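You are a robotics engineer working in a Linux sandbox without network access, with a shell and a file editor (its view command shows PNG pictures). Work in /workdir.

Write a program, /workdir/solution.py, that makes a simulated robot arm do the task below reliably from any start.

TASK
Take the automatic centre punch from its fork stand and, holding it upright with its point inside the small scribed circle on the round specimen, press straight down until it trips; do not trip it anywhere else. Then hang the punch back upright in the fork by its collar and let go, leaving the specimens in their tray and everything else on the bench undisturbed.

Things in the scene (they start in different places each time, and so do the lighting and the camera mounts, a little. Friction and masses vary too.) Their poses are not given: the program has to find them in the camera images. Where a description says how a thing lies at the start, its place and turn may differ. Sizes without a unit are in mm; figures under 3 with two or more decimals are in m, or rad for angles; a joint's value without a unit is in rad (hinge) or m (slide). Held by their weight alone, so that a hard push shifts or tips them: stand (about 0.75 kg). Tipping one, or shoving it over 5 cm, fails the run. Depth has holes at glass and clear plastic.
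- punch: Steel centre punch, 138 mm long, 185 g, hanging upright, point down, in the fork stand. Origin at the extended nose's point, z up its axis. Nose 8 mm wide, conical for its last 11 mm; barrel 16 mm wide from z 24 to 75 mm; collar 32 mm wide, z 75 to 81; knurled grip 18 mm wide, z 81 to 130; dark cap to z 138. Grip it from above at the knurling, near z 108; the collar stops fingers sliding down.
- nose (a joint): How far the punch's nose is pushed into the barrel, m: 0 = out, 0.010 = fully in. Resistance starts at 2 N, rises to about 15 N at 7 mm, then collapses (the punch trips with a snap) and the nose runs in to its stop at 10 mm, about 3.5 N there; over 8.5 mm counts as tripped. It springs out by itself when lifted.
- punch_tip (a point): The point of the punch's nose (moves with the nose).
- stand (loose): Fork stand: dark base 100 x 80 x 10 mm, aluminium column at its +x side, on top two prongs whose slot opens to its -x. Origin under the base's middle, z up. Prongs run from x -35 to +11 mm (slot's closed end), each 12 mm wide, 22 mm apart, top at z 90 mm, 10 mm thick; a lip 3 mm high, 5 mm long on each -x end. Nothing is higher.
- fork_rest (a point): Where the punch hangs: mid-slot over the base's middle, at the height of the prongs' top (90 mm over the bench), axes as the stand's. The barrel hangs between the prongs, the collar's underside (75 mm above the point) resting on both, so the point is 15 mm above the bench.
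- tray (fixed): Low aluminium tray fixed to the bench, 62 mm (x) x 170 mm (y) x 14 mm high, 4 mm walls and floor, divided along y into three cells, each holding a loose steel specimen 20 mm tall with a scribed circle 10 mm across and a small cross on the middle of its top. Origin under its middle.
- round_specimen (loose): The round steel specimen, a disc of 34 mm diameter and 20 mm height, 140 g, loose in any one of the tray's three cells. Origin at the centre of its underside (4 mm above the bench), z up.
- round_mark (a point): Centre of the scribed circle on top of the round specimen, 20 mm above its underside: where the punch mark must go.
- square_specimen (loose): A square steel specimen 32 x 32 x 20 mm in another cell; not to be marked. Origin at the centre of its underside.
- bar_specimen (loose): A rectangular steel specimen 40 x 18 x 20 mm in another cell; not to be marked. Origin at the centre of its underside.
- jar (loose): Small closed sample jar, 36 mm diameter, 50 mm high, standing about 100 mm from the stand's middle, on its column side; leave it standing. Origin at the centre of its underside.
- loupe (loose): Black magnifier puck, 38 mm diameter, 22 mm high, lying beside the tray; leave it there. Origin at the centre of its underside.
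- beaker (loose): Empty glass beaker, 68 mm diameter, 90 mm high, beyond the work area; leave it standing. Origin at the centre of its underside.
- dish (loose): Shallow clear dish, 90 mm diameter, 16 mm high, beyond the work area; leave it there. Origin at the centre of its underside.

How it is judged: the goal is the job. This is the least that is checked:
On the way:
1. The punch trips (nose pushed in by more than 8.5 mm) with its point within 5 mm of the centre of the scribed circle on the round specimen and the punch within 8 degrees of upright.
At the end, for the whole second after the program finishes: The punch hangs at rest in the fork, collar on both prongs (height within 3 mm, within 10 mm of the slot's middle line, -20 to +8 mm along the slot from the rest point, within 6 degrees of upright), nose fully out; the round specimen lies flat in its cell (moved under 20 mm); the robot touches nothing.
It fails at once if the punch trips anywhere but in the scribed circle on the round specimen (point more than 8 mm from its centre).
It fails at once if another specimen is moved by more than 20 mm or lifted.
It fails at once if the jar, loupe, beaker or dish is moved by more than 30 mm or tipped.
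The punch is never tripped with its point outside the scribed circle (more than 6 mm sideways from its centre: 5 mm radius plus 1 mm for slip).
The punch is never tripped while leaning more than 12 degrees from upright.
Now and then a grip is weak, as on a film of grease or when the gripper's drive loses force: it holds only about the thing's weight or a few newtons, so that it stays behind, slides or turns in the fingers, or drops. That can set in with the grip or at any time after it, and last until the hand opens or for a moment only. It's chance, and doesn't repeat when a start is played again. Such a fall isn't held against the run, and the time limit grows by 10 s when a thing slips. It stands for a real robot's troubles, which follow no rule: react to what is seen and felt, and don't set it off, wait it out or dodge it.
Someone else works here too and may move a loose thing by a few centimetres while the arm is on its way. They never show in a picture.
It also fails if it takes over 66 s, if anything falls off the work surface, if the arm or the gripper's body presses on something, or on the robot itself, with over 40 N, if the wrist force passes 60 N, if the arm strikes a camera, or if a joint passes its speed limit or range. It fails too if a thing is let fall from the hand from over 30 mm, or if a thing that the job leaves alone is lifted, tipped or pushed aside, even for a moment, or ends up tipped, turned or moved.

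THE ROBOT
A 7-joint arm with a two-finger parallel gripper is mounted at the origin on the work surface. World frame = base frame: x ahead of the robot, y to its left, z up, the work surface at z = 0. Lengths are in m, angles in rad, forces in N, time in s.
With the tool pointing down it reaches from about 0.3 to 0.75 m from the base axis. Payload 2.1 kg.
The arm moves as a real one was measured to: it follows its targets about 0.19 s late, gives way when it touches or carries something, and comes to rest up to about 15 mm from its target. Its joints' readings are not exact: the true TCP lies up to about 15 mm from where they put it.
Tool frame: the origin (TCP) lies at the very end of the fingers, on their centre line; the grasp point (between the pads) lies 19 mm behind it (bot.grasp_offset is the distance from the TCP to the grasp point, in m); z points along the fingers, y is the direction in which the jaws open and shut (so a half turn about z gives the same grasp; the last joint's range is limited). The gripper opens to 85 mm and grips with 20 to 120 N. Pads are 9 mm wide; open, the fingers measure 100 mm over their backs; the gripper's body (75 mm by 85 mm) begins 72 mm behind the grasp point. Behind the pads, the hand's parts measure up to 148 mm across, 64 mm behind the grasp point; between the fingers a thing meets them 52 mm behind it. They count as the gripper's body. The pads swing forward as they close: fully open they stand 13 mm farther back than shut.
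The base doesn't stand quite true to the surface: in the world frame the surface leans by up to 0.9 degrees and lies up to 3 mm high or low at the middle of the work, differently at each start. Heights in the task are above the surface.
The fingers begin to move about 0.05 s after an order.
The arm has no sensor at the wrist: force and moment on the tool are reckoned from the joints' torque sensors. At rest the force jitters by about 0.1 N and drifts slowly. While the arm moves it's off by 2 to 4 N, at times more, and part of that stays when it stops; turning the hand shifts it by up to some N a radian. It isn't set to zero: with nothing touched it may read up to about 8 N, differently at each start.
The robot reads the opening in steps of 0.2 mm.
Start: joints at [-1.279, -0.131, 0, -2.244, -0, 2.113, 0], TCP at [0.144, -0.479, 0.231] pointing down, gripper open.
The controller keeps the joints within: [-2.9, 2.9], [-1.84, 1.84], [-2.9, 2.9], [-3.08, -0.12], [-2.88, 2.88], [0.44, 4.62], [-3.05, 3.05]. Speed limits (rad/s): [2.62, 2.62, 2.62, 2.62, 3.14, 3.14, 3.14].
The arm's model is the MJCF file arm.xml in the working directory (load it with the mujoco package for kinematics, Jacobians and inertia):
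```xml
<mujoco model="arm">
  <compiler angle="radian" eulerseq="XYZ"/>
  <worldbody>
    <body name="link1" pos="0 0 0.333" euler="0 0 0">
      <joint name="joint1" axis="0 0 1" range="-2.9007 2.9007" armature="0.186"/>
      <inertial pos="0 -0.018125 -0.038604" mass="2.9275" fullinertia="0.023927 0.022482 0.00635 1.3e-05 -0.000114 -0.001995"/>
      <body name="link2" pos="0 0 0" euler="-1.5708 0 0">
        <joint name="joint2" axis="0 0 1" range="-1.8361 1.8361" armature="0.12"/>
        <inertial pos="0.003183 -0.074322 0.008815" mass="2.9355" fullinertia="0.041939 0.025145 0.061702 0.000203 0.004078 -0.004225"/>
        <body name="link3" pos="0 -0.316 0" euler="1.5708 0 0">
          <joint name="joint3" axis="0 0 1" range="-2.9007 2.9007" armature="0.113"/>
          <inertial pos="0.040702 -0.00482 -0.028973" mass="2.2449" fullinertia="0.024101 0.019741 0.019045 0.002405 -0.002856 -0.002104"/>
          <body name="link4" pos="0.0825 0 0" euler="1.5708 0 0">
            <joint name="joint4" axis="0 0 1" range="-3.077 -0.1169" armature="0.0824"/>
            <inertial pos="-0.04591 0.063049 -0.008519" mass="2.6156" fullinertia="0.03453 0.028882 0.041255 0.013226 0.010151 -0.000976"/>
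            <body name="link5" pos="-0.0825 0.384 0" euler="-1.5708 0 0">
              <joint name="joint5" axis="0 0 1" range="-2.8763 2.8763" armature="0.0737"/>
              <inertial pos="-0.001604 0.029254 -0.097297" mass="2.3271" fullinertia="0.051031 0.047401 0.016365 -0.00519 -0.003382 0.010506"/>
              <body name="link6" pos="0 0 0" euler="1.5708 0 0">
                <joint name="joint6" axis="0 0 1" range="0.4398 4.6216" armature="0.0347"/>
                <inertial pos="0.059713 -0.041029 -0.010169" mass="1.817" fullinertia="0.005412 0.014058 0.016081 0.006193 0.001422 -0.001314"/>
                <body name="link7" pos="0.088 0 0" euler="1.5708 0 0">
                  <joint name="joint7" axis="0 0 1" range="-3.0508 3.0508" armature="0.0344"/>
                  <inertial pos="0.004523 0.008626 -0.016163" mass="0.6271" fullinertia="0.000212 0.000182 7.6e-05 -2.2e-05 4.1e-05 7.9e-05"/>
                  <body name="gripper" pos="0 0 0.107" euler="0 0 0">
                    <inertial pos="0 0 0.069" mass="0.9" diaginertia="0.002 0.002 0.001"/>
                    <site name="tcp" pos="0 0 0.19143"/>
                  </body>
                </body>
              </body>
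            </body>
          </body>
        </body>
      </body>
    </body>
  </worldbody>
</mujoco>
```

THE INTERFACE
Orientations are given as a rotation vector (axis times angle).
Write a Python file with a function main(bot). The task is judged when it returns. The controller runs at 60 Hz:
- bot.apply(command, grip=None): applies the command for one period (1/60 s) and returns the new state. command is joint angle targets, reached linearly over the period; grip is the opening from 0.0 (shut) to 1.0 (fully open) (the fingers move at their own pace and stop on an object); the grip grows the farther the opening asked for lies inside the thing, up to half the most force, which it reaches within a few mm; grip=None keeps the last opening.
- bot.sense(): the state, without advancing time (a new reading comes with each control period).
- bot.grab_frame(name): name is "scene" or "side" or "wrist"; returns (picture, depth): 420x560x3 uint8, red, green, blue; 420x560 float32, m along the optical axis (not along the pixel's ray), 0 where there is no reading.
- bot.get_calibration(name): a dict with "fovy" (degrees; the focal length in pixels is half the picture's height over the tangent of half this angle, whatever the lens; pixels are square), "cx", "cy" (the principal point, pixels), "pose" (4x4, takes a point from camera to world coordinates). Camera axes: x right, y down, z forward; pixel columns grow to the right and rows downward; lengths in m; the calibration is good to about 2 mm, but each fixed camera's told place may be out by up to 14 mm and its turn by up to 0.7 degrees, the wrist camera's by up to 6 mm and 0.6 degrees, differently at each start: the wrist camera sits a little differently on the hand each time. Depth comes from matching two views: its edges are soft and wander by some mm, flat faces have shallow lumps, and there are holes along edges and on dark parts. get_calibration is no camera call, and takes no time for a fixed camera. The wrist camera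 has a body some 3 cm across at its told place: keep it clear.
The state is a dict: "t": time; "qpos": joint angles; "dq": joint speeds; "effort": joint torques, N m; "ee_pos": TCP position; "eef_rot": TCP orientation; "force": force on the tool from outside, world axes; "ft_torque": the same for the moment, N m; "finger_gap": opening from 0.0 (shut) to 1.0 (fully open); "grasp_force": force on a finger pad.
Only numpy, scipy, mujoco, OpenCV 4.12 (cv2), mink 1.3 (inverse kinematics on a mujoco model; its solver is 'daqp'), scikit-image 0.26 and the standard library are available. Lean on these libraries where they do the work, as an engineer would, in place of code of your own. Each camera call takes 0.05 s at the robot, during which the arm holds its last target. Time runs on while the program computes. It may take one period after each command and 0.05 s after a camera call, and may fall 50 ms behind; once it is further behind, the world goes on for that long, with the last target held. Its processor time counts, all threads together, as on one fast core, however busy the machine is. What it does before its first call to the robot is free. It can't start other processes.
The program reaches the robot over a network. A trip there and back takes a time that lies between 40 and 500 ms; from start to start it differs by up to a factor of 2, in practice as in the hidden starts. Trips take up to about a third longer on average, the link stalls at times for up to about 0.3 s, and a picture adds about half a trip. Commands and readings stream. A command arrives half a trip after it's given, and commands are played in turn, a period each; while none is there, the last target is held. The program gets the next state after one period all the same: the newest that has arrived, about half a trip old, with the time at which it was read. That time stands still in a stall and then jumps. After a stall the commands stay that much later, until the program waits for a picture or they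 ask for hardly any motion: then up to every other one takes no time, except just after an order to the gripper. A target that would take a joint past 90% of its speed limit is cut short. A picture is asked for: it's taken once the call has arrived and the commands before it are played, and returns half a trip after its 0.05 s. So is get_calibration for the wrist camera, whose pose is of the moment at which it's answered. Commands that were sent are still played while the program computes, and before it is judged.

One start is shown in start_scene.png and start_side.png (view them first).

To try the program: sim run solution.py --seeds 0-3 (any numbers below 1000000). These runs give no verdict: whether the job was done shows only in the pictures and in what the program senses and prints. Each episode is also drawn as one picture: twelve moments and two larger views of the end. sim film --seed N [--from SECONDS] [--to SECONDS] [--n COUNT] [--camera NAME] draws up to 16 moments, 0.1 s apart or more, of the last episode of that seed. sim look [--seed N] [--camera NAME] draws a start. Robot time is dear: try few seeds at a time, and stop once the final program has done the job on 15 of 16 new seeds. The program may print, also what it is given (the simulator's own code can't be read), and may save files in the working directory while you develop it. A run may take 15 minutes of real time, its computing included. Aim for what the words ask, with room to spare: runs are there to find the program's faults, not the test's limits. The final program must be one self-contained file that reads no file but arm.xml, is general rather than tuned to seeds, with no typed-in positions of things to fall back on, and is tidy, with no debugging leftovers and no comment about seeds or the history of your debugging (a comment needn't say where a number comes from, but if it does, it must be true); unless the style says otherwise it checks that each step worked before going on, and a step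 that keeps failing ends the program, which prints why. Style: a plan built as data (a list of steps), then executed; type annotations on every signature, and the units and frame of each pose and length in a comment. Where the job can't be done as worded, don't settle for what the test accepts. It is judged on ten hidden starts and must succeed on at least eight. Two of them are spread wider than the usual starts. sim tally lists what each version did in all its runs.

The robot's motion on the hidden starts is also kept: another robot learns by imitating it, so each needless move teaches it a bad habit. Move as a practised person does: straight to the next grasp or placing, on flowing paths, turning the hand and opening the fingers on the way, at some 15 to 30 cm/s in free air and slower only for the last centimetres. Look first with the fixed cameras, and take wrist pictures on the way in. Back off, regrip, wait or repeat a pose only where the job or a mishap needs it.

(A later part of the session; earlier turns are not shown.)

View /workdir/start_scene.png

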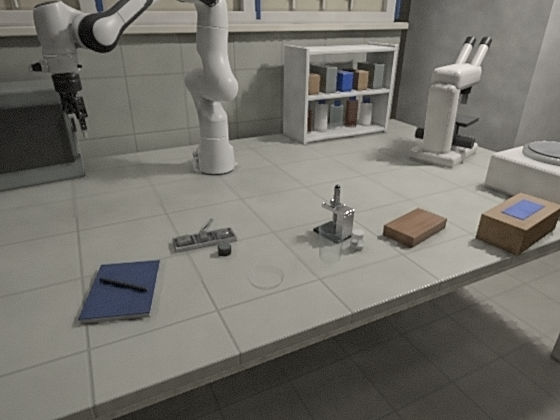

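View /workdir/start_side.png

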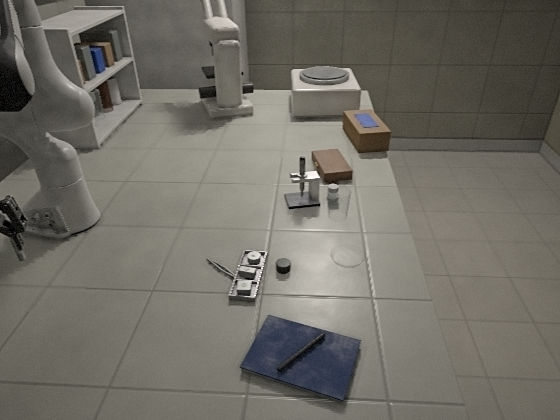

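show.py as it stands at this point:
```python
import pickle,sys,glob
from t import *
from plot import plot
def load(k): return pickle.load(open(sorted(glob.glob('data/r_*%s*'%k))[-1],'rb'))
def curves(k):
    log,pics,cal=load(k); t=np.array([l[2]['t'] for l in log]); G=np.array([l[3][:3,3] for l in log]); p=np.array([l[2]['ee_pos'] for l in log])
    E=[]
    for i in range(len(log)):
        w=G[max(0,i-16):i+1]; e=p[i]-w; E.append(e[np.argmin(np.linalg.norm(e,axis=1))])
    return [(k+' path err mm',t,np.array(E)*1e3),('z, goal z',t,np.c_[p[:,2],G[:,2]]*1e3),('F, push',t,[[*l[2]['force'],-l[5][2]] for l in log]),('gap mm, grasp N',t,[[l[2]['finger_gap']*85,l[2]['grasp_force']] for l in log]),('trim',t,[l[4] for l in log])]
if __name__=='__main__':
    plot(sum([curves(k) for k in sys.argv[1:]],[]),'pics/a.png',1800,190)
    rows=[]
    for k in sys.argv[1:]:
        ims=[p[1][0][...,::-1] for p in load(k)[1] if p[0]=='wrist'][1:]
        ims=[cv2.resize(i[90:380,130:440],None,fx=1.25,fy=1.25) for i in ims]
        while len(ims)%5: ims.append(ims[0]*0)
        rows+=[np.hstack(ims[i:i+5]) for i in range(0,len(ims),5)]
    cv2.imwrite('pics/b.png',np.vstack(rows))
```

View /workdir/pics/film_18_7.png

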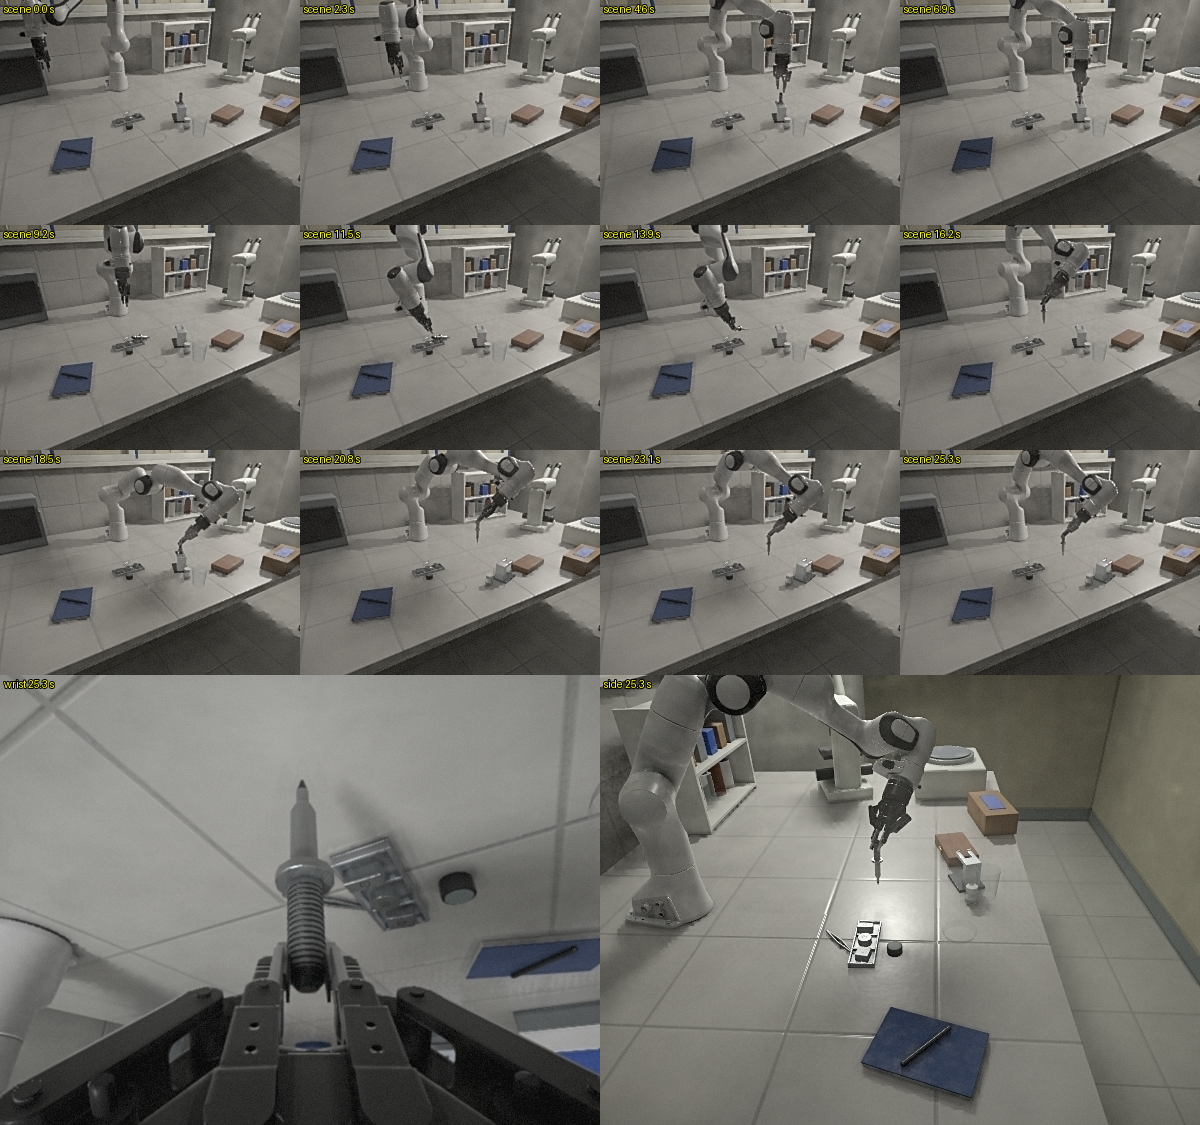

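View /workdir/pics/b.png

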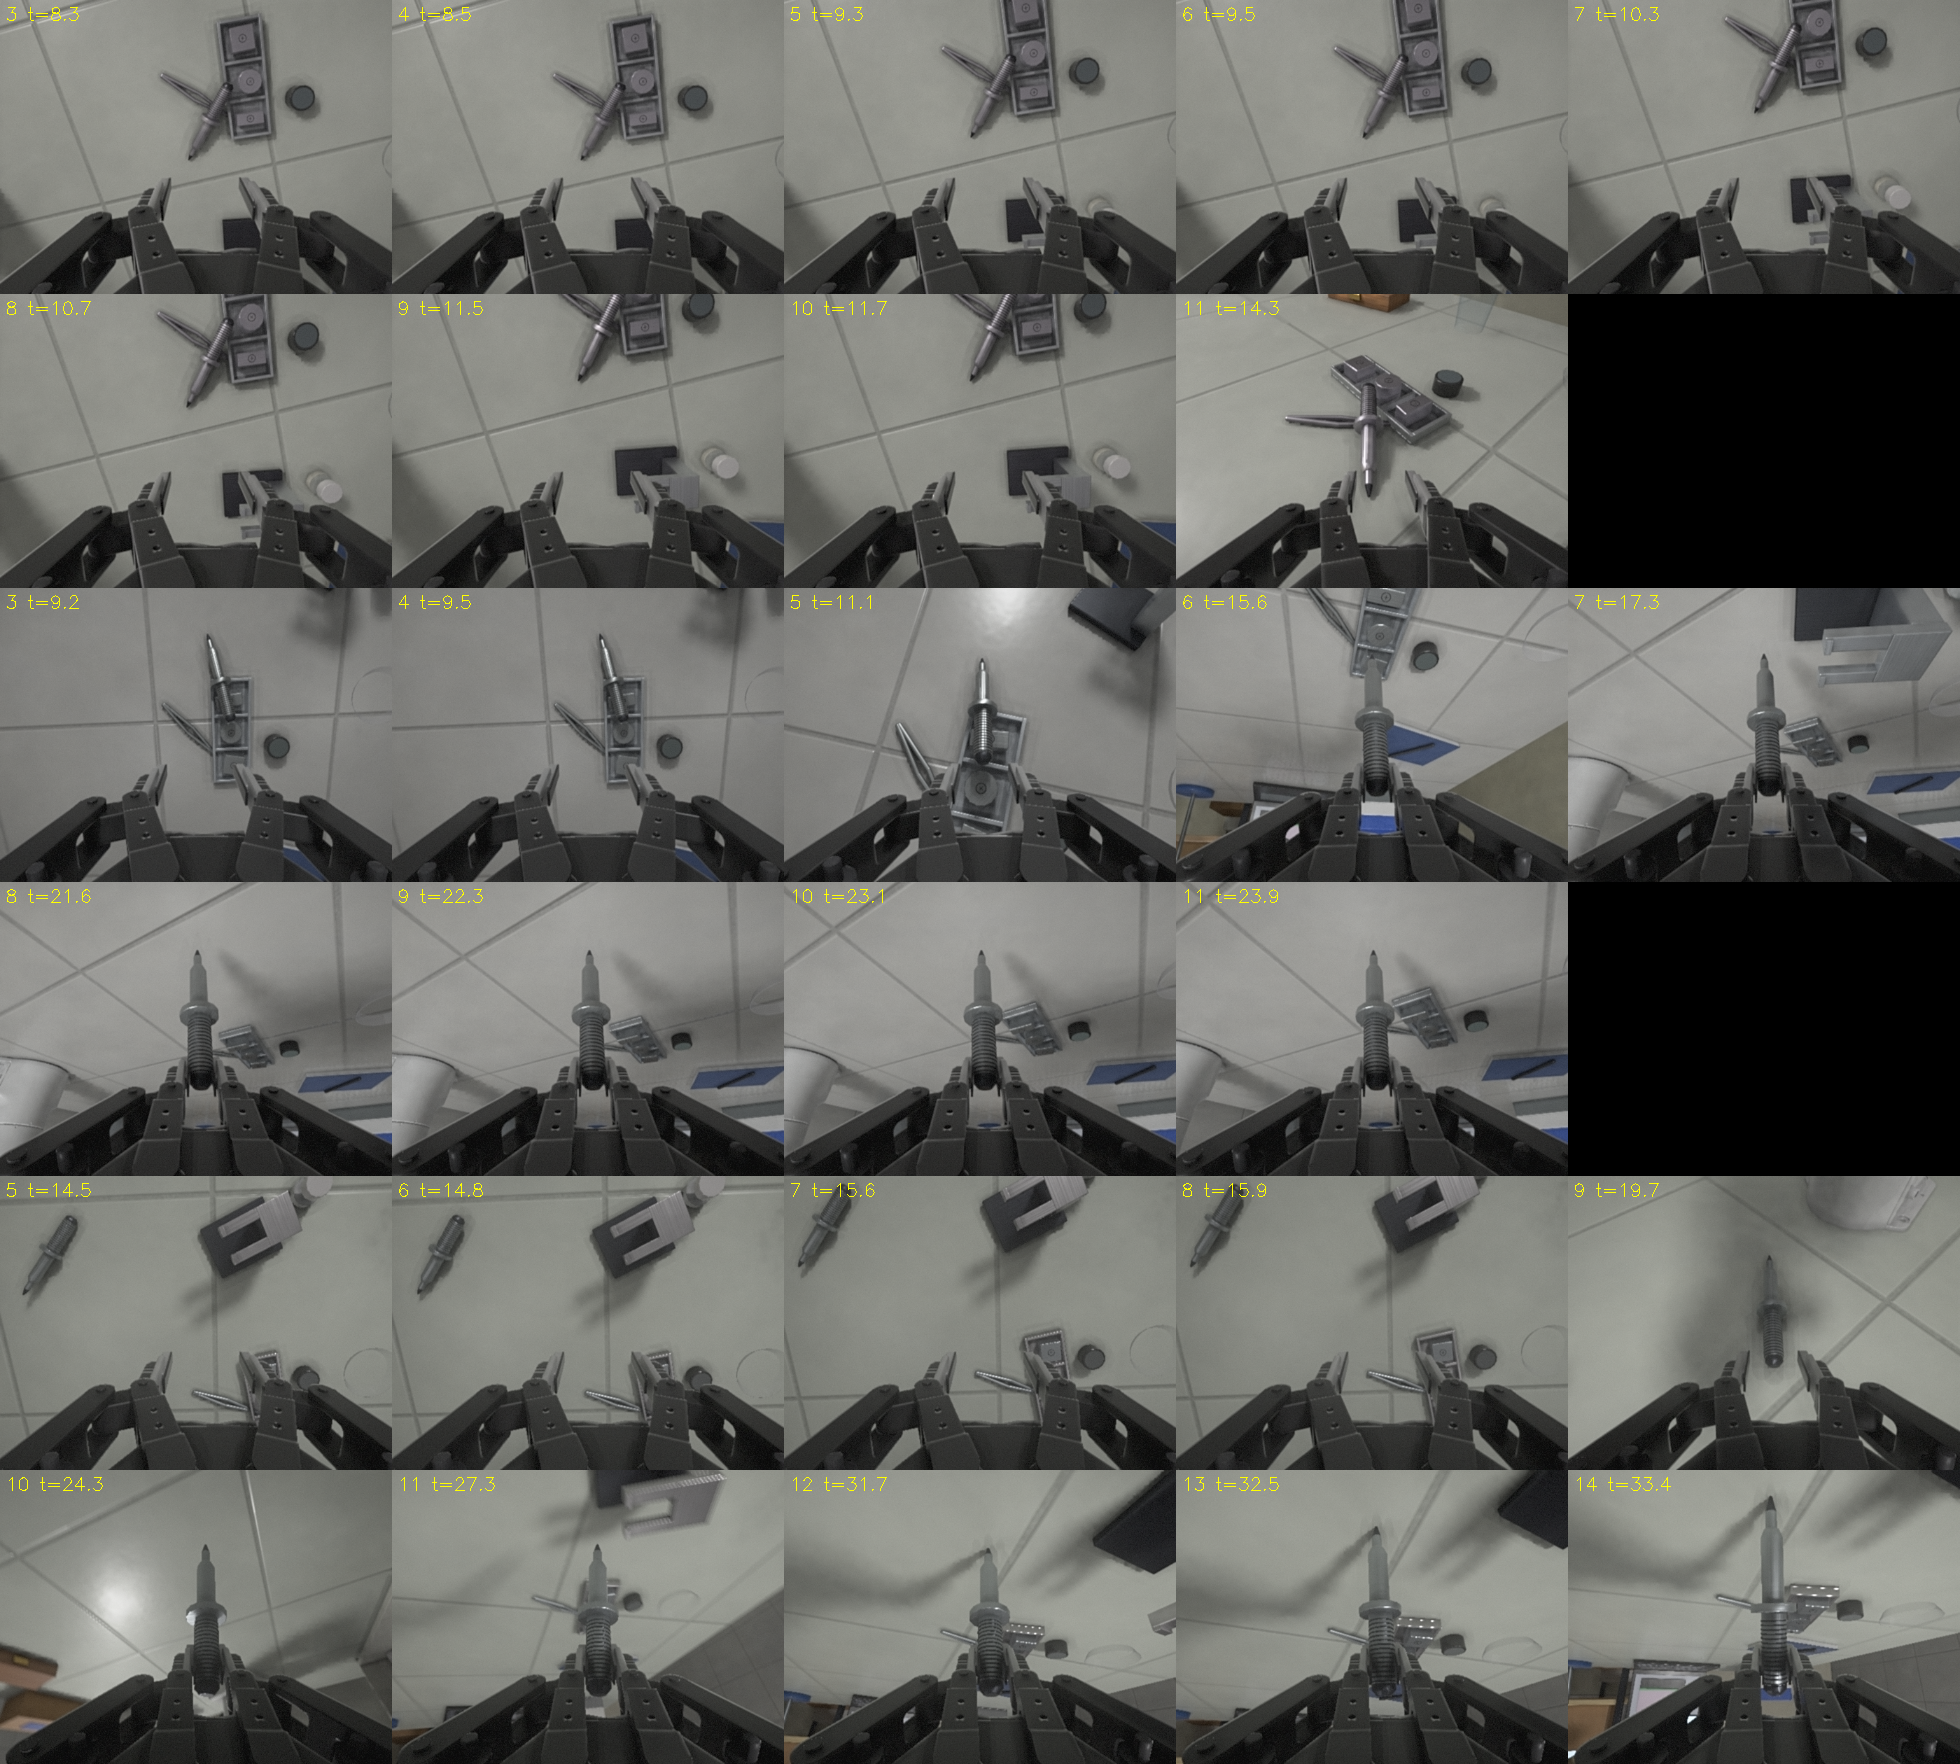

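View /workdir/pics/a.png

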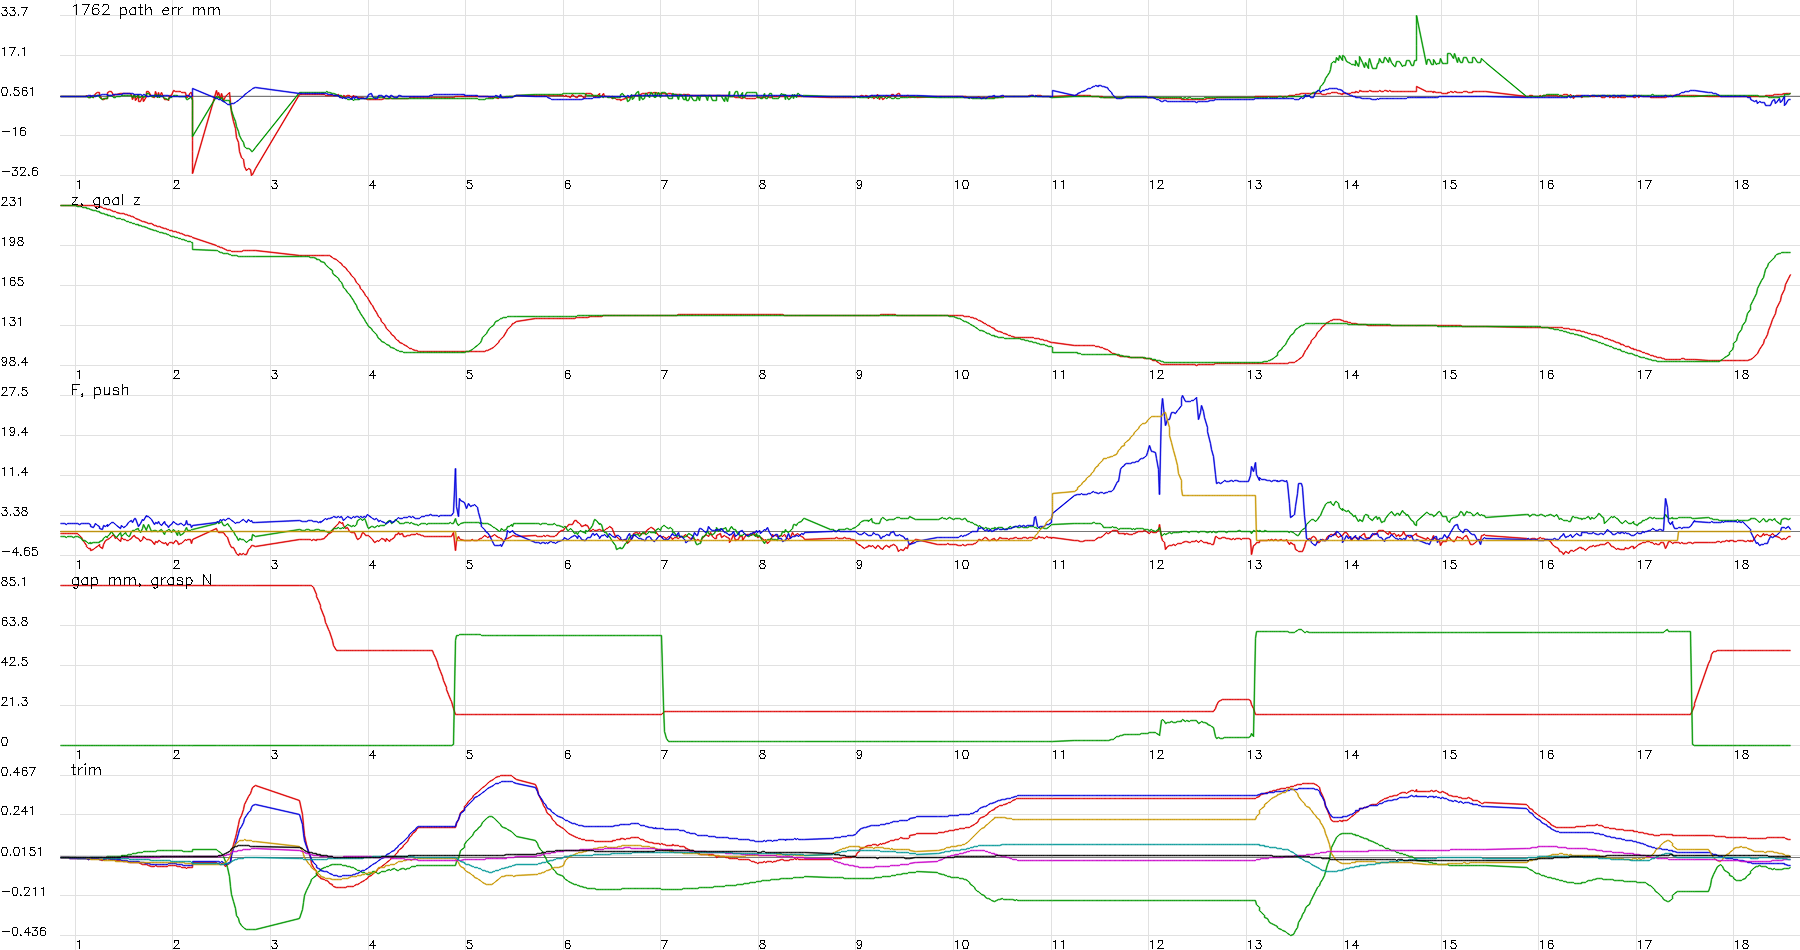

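```bash
cd /workdir; cat > rp.py <<'E'
from show import *
def shots(k):
    log,pics,cal=load(k); P=[p for p in pics if p[0]=='wrist']; mount=np.linalg.inv(T(P[0][2]))@cal['wrist']['pose']
    def mk(p):
        tcp=T(p[2]); sh=Shot(*p[1],cal['wrist'],tcp@mount,tcp[:3,3]); sh.rgb=p[1][0]; sh.hand=pose(sh.level@tcp[:3,:3],tcp[:3,3]); sh.s=p[2]; sh.goal=log[p[3]-1][3] if p[3] else tcp; return sh
    s0=mk(P[0]); mount[:3,3]+=mount_error(s0,s0.hand); return [mk(p) for p in P]
def yaw(S): return round(np.degrees(azimuth(S[:,0])),1)
E
cat > v8.py <<'E'
from rp import *
out=[]
for k,ids in (('6506',(6,7,8)),('8517',(10,11,12,13))):
    Sh=shots(k); S0=find_fork(Sh[1],Sh[1].hand[:2,3]); print(k,S0[:3,3],yaw(S0))
    for i in ids:
        sh=Sh[i]; h=find_held_punch(sh,sh.hand,np.array([0,-.012,-.785])); print(i,'bench %.4f'%sh.bench,np.degrees(Rotation.from_matrix(sh.level).as_rotvec()),h,transform(sh.hand,in_jaws(*h)[:3,3]),sh.s['dq'].round(2),sh.s['qpos'].round(2))
        im=big(sh.rgb); hm=cv2.applyColorMap(np.clip(np.nan_to_num(sh.height+.01)/.13*255,0,255).astype(np.uint8),cv2.COLORMAP_TURBO)
        try: S=find_fork(sh,S0[:2,3]); print('    ',S[:3,3],yaw(S)); dots(im,sh,forkpts(S))
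        except Failure as e: print(e)
        dots(im,sh,forkpts(S0),(0,255,0))
        if i in(7,11): out.append(np.hstack([im[:700,700:1680],big(hm[...,::-1])[:700,700:1680]]))
cv2.imwrite('pics/a.png',np.vstack(out))
E
python v8.py
```

View /workdir/pics/a.png

```text
6506 [0.6483 0.1145 0.0071] -23.7
6 bench 0.0049 [-0.1673  1.3873  0.    ] [-0.011  -0.0023 -0.7937] [ 0.5124 -0.1029  0.1088] [ 0.   -0.   -0.01  0.   -0.    0.   -0.  ] [ 0.13 -0.07 -0.   -2.37 -1.    2.11  2.11]
the fork is not where it was expected
7 bench 0.0057 [0.0221 1.5608 0.    ] [-0.0112 -0.0021 -0.7963] [0.5655 0.1274 0.0524] [-0.    0.02  0.   -0.02 -0.    0.01  0.01] [ 0.44  0.71 -0.   -1.3  -0.44  1.37  2.58]
     [0.6477 0.118  0.0057] -23.6
8 bench 0.0086 [-0.066  1.764  0.   ] [-0.0109 -0.0018 -0.7716] [0.5744 0.1566 0.0465] [ 0.  0. -0. -0.  0.  0.  0.] [ 0.47  0.83  0.01 -1.11 -0.44  1.29  2.58]
the fork is not where it was expected
8517 [0.5322 0.0765 0.0013] 23.2
10 bench 0.0061 [-1.6376  2.5863  0.    ] [-0.0026 -0.0104 -0.7865] [0.2173 0.1493 0.153 ] [-1.89 -0.48  0.2   0.02  0.44 -1.   -0.94] [-1.16 -1.72  0.65 -3.02  1.28  0.84 -1.96]
the fork is not where it was expected
11 bench -0.0524 [ 1.8303 -3.5756  0.    ] [-0.0026 -0.0104 -0.7886] [0.4664 0.0385 0.0487] [-0.    1.01  0.03  0.06 -0.13  0.1   0.46] [ 0.43 -0.06 -0.01 -2.53 -0.97  2.15  2.38]
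     [ 0.5219  0.0809 -0.0524] 23.6
12 bench 0.0030 [-0.2945  0.282   0.    ] [-0.0024 -0.0103 -0.7664] [0.4637 0.0168 0.0007] [ 0.   -0.01 -0.   -0.01  0.03 -0.01  0.  ] [ 0.41  0.14 -0.   -2.42 -0.99  2.12  2.38]
the fork is not where it was expected
13 bench 0.0034 [-0.3271  0.3727  0.    ] [-0.0035 -0.0112 -1.0087] [0.4653 0.0184 0.0004] [ 0.   -0.01  0.    0.   -0.    0.   -0.  ] [ 0.31  0.1  -0.   -2.48 -1.08  2.23  2.41]
the fork is not where it was expected
```

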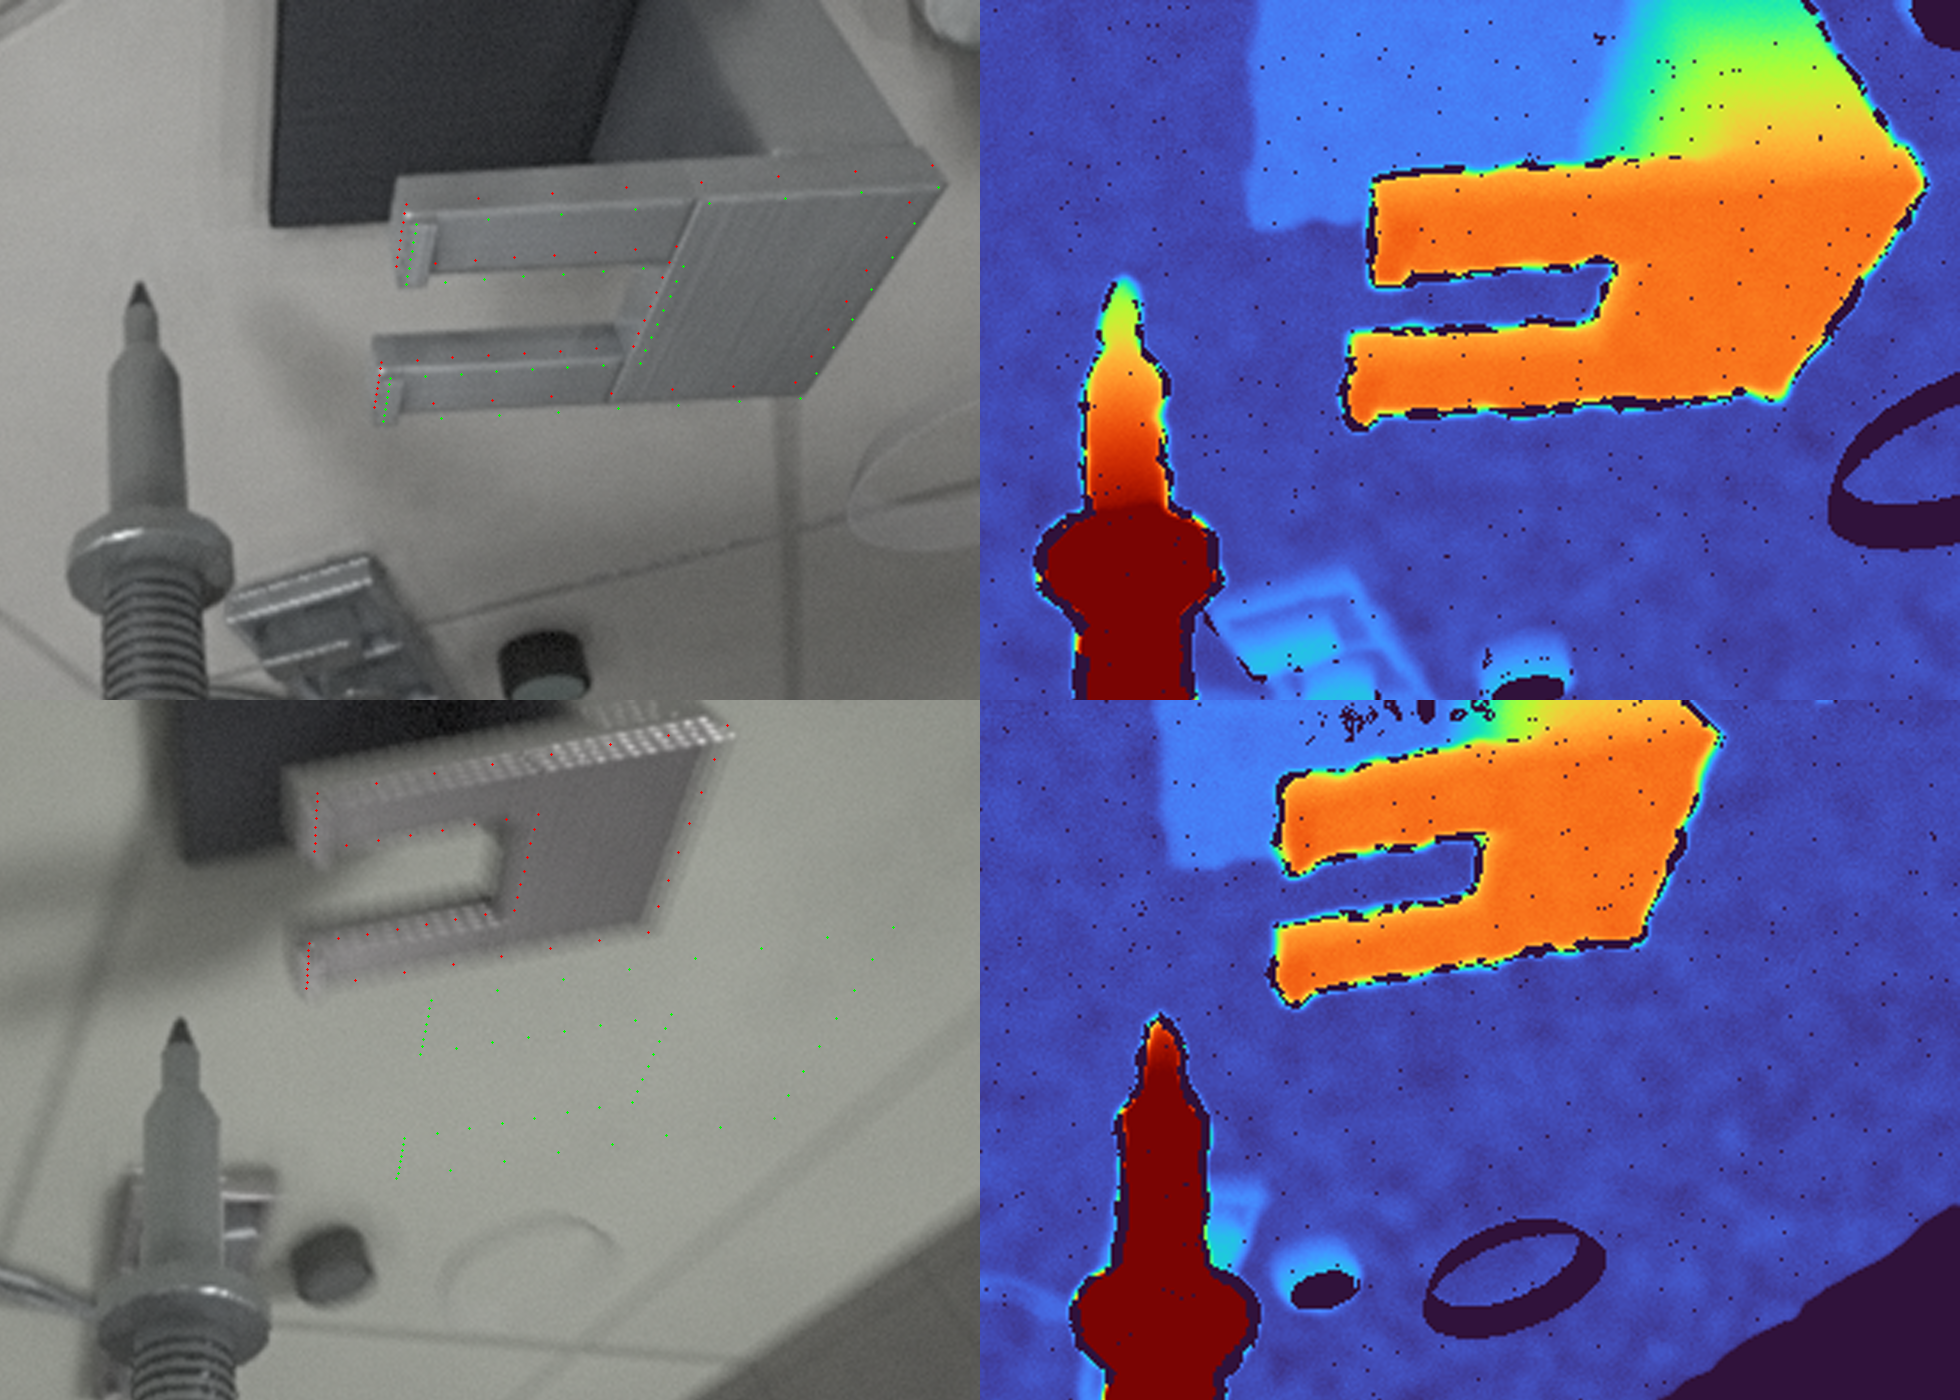

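```bash
cd /workdir; sim film --seed 7 --from 17.3 --to 20.5 --n 12 --camera side; cat > v9.py <<'E'
from rp import *
log,pics,cal=load('6506')
for l in log[::6]:
    if 17.2<l[2]['t']<20.5: print('%.2f'%l[2]['t'],l[3][:3,3],l[2]['ee_pos'],l[2]['force'].round(0),l[6].round(2),(l[0]-l[6]).round(2))
E
python v9.py
```

```text
picture: /workdir/pics/part_0_7.png
17.49 [0.5608 0.1161 0.1661] [0.5601 0.1169 0.1655] [ 2. -2. -1.] [ 0.44  0.71 -0.   -1.3  -0.44  1.37  2.58] [ 0.    0.02 -0.    0.04  0.01 -0.02  0.  ]
17.59 [0.5634 0.1177 0.1655] [0.5601 0.1169 0.1655] [ 2. -2. -1.] [ 0.44  0.72 -0.   -1.28 -0.44  1.36  2.58] [ 0.01  0.09 -0.01  0.14 -0.01 -0.06 -0.03]
17.69 [0.5711 0.1221 0.1637] [0.5608 0.1172 0.165 ] [ 1. -3. -2.] [ 0.44  0.76 -0.   -1.22 -0.45  1.34  2.57] [ 0.02  0.14 -0.01  0.23 -0.03 -0.09 -0.04]
17.79 [0.5819 0.1277 0.1611] [0.5654 0.1194 0.1642] [-1. -3. -3.] [ 0.44  0.82 -0.   -1.13 -0.45  1.31  2.56] [ 0.01  0.13 -0.01  0.23 -0.03 -0.09 -0.05]
17.88 [0.5917 0.1302 0.1585] [0.5748 0.1234 0.1629] [-1. -3. -3.] [ 0.44  0.87 -0.   -1.04 -0.45  1.28  2.54] [-0.01  0.09  0.    0.17 -0.03 -0.07 -0.05]
17.99 [0.5996 0.1288 0.1562] [0.5874 0.1286 0.1603] [-0. -2. -1.] [ 0.44  0.91 -0.   -0.98 -0.46  1.27  2.53] [-0.01  0.08  0.    0.14 -0.03 -0.06 -0.05]
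18.09 [0.6069 0.1257 0.1538] [0.5963 0.1296 0.158 ] [-1. -2. -1.] [ 0.43  0.95 -0.   -0.92 -0.47  1.25  2.51] [-0.01  0.1   0.    0.17 -0.03 -0.07 -0.05]
18.19 [0.6144 0.1224 0.151 ] [0.6032 0.1274 0.1557] [-1. -2. -2.] [ 0.43  0.99 -0.   -0.86 -0.48  1.23  2.49] [-0.01  0.12  0.    0.2  -0.03 -0.07 -0.06]
18.29 [0.6222 0.119  0.148 ] [0.6103 0.1241 0.1532] [-0. -2. -2.] [ 0.42  1.04 -0.   -0.78 -0.48  1.21  2.47] [-0.    0.15  0.    0.25 -0.04 -0.09 -0.06]
18.39 [0.6298 0.1157 0.145 ] [0.618  0.1206 0.1502] [-1. -2. -1.] [ 0.41  1.1  -0.   -0.67 -0.5   1.17  2.45] [ 0.    0.2  -0.    0.35 -0.04 -0.11 -0.08]
18.49 [0.636  0.1129 0.142 ] [0.6256 0.1169 0.1469] [ 0. -1. -1.] [ 0.41  1.21 -0.   -0.49 -0.51  1.11  2.4 ] [ 0.03  0.49 -0.02  0.37 -0.09 -0.22 -0.16]
18.59 [0.639  0.1116 0.1393] [0.625  0.1104 0.1383] [11.  9. 45.] [ 0.4   1.13 -0.   -0.64 -0.5   1.18  2.44] [-0.13 -2.89  0.08 -2.43  0.26  1.44  0.61]
18.68 [0.6396 0.1114 0.1368] [0.6149 0.0976 0.1387] [ 0. -0. 31.] [ 0.41  1.31 -0.01 -0.33 -0.52  1.06  2.37] [-0.07 -0.18 -0.04 -0.23  0.05  0.07 -0.02]
18.79 [0.6398 0.1113 0.1353] [0.6059 0.0894 0.1395] [ 9.  1. 27.] [ 0.4   1.14 -0.   -0.63 -0.5   1.18  2.44] [ 0.07 -0.23 -0.07 -0.46  0.01  0.14  0.08]
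18.89 [0.6398 0.1113 0.1351] [0.601  0.0862 0.1402] [ 7.  1. 25.] [ 0.41  1.36 -0.   -0.25 -0.53  1.02  2.35] [ 0.15  0.48 -0.1   0.13 -0.35 -0.58 -0.96]
18.99 [0.6389 0.1106 0.1356] [0.5981 0.0846 0.1408] [ 6. -1. 17.] [ 0.41  1.29 -0.   -0.36 -0.52  1.07  2.38] [ 0.12  0.54 -0.05  0.24 -0.22 -0.63 -0.58]
19.08 [0.6344 0.1075 0.1379] [0.5966 0.0849 0.1411] [ 9. -2. 11.] [ 0.4   1.12 -0.   -0.67 -0.5   1.19  2.44] [-0.02 -0.25  0.01 -0.47  0.03  0.16  0.11]
19.19 [0.6257 0.1014 0.1426] [0.5887 0.0831 0.1409] [ 6. -1. 15.] [ 0.39  1.01  0.   -0.85 -0.49  1.25  2.47] [-0.02 -0.24  0.02 -0.37  0.03  0.13  0.08]
19.29 [0.6153 0.0941 0.1481] [0.5872 0.0817 0.141 ] [-1.  2. 12.] [ 0.39  0.92  0.   -0.99 -0.49  1.3   2.49] [-0.02 -0.19  0.02 -0.28  0.03  0.11  0.07]
19.39 [0.6048 0.0867 0.1537] [0.6046 0.0856 0.1431] [-4. -4. -4.] [ 0.38  0.85  0.   -1.11 -0.49  1.34  2.51] [-0.03 -0.17  0.02 -0.24  0.03  0.1   0.06]
19.49 [0.5942 0.0797 0.1591] [0.64   0.0974 0.1542] [-4. -4. -8.] [ 0.38  0.78  0.   -1.2  -0.49  1.37  2.52] [-0.02 -0.15  0.02 -0.21  0.02  0.09  0.05]
19.59 [0.583  0.0758 0.1632] [0.6767 0.1096 0.1824] [ 0. -1. -6.] [ 0.38  0.73  0.   -1.28 -0.48  1.4   2.53] [-0.   -0.12  0.01 -0.17  0.03  0.07  0.06]
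19.69 [0.5709 0.0773 0.1649] [0.6991 0.1123 0.2326] [ 3. -4. -4.] [ 0.38  0.68  0.   -1.35 -0.48  1.42  2.55] [ 0.01 -0.11  0.01 -0.15  0.03  0.06  0.06]
19.78 [0.5587 0.0822 0.1652] [0.7006 0.1135 0.2839] [ 3. -5.  1.] [ 0.4   0.65  0.   -1.41 -0.47  1.43  2.56] [ 0.   -0.09  0.01 -0.12  0.03  0.06  0.05]
19.89 [0.5499 0.086  0.1652] [0.6812 0.1225 0.3157] [ 1. -4.  5.] [ 0.4   0.63  0.   -1.44 -0.46  1.44  2.58] [-0.01 -0.05  0.01 -0.07  0.03  0.04  0.04]
19.98 [0.5466 0.0875 0.1652] [0.6571 0.1299 0.3074] [ 1. -2.  7.] [ 0.41  0.62  0.   -1.46 -0.46  1.44  2.58] [-0.01 -0.03  0.01 -0.04  0.02  0.03  0.03]
20.09 [0.5462 0.0877 0.1652] [0.6218 0.1268 0.2604] [3. 1. 4.] [ 0.41  0.62  0.   -1.46 -0.46  1.44  2.58] [-0.01 -0.03  0.01 -0.04  0.02  0.03  0.03]
20.19 [0.5464 0.0881 0.1659] [0.5826 0.1119 0.1994] [ 2. -2. -4.] [ 0.41  0.62  0.   -1.46 -0.46  1.44  2.58] [-0.   -0.    0.01  0.03  0.02 -0.03  0.01]
20.29 [0.548  0.0918 0.1718] [0.5543 0.0995 0.1545] [ 1. -2. -9.] [ 0.41  0.62  0.   -1.43 -0.46  1.42  2.58] [ 0.01  0.03  0.    0.11  0.03 -0.08 -0.02]
20.39 [0.5521 0.101  0.1865] [0.5429 0.0949 0.1405] [ 1. -4. -7.] [ 0.43  0.63  0.   -1.37 -0.46  1.38  2.57] [ 0.02  0.06 -0.    0.18  0.02 -0.11 -0.04]
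20.49 [0.5575 0.1135 0.2064] [0.5451 0.0983 0.1518] [ 1. -4. -6.] [ 0.44  0.66 -0.   -1.28 -0.45  1.31  2.55] [ 0.02  0.09 -0.    0.22  0.02 -0.13 -0.05]
```

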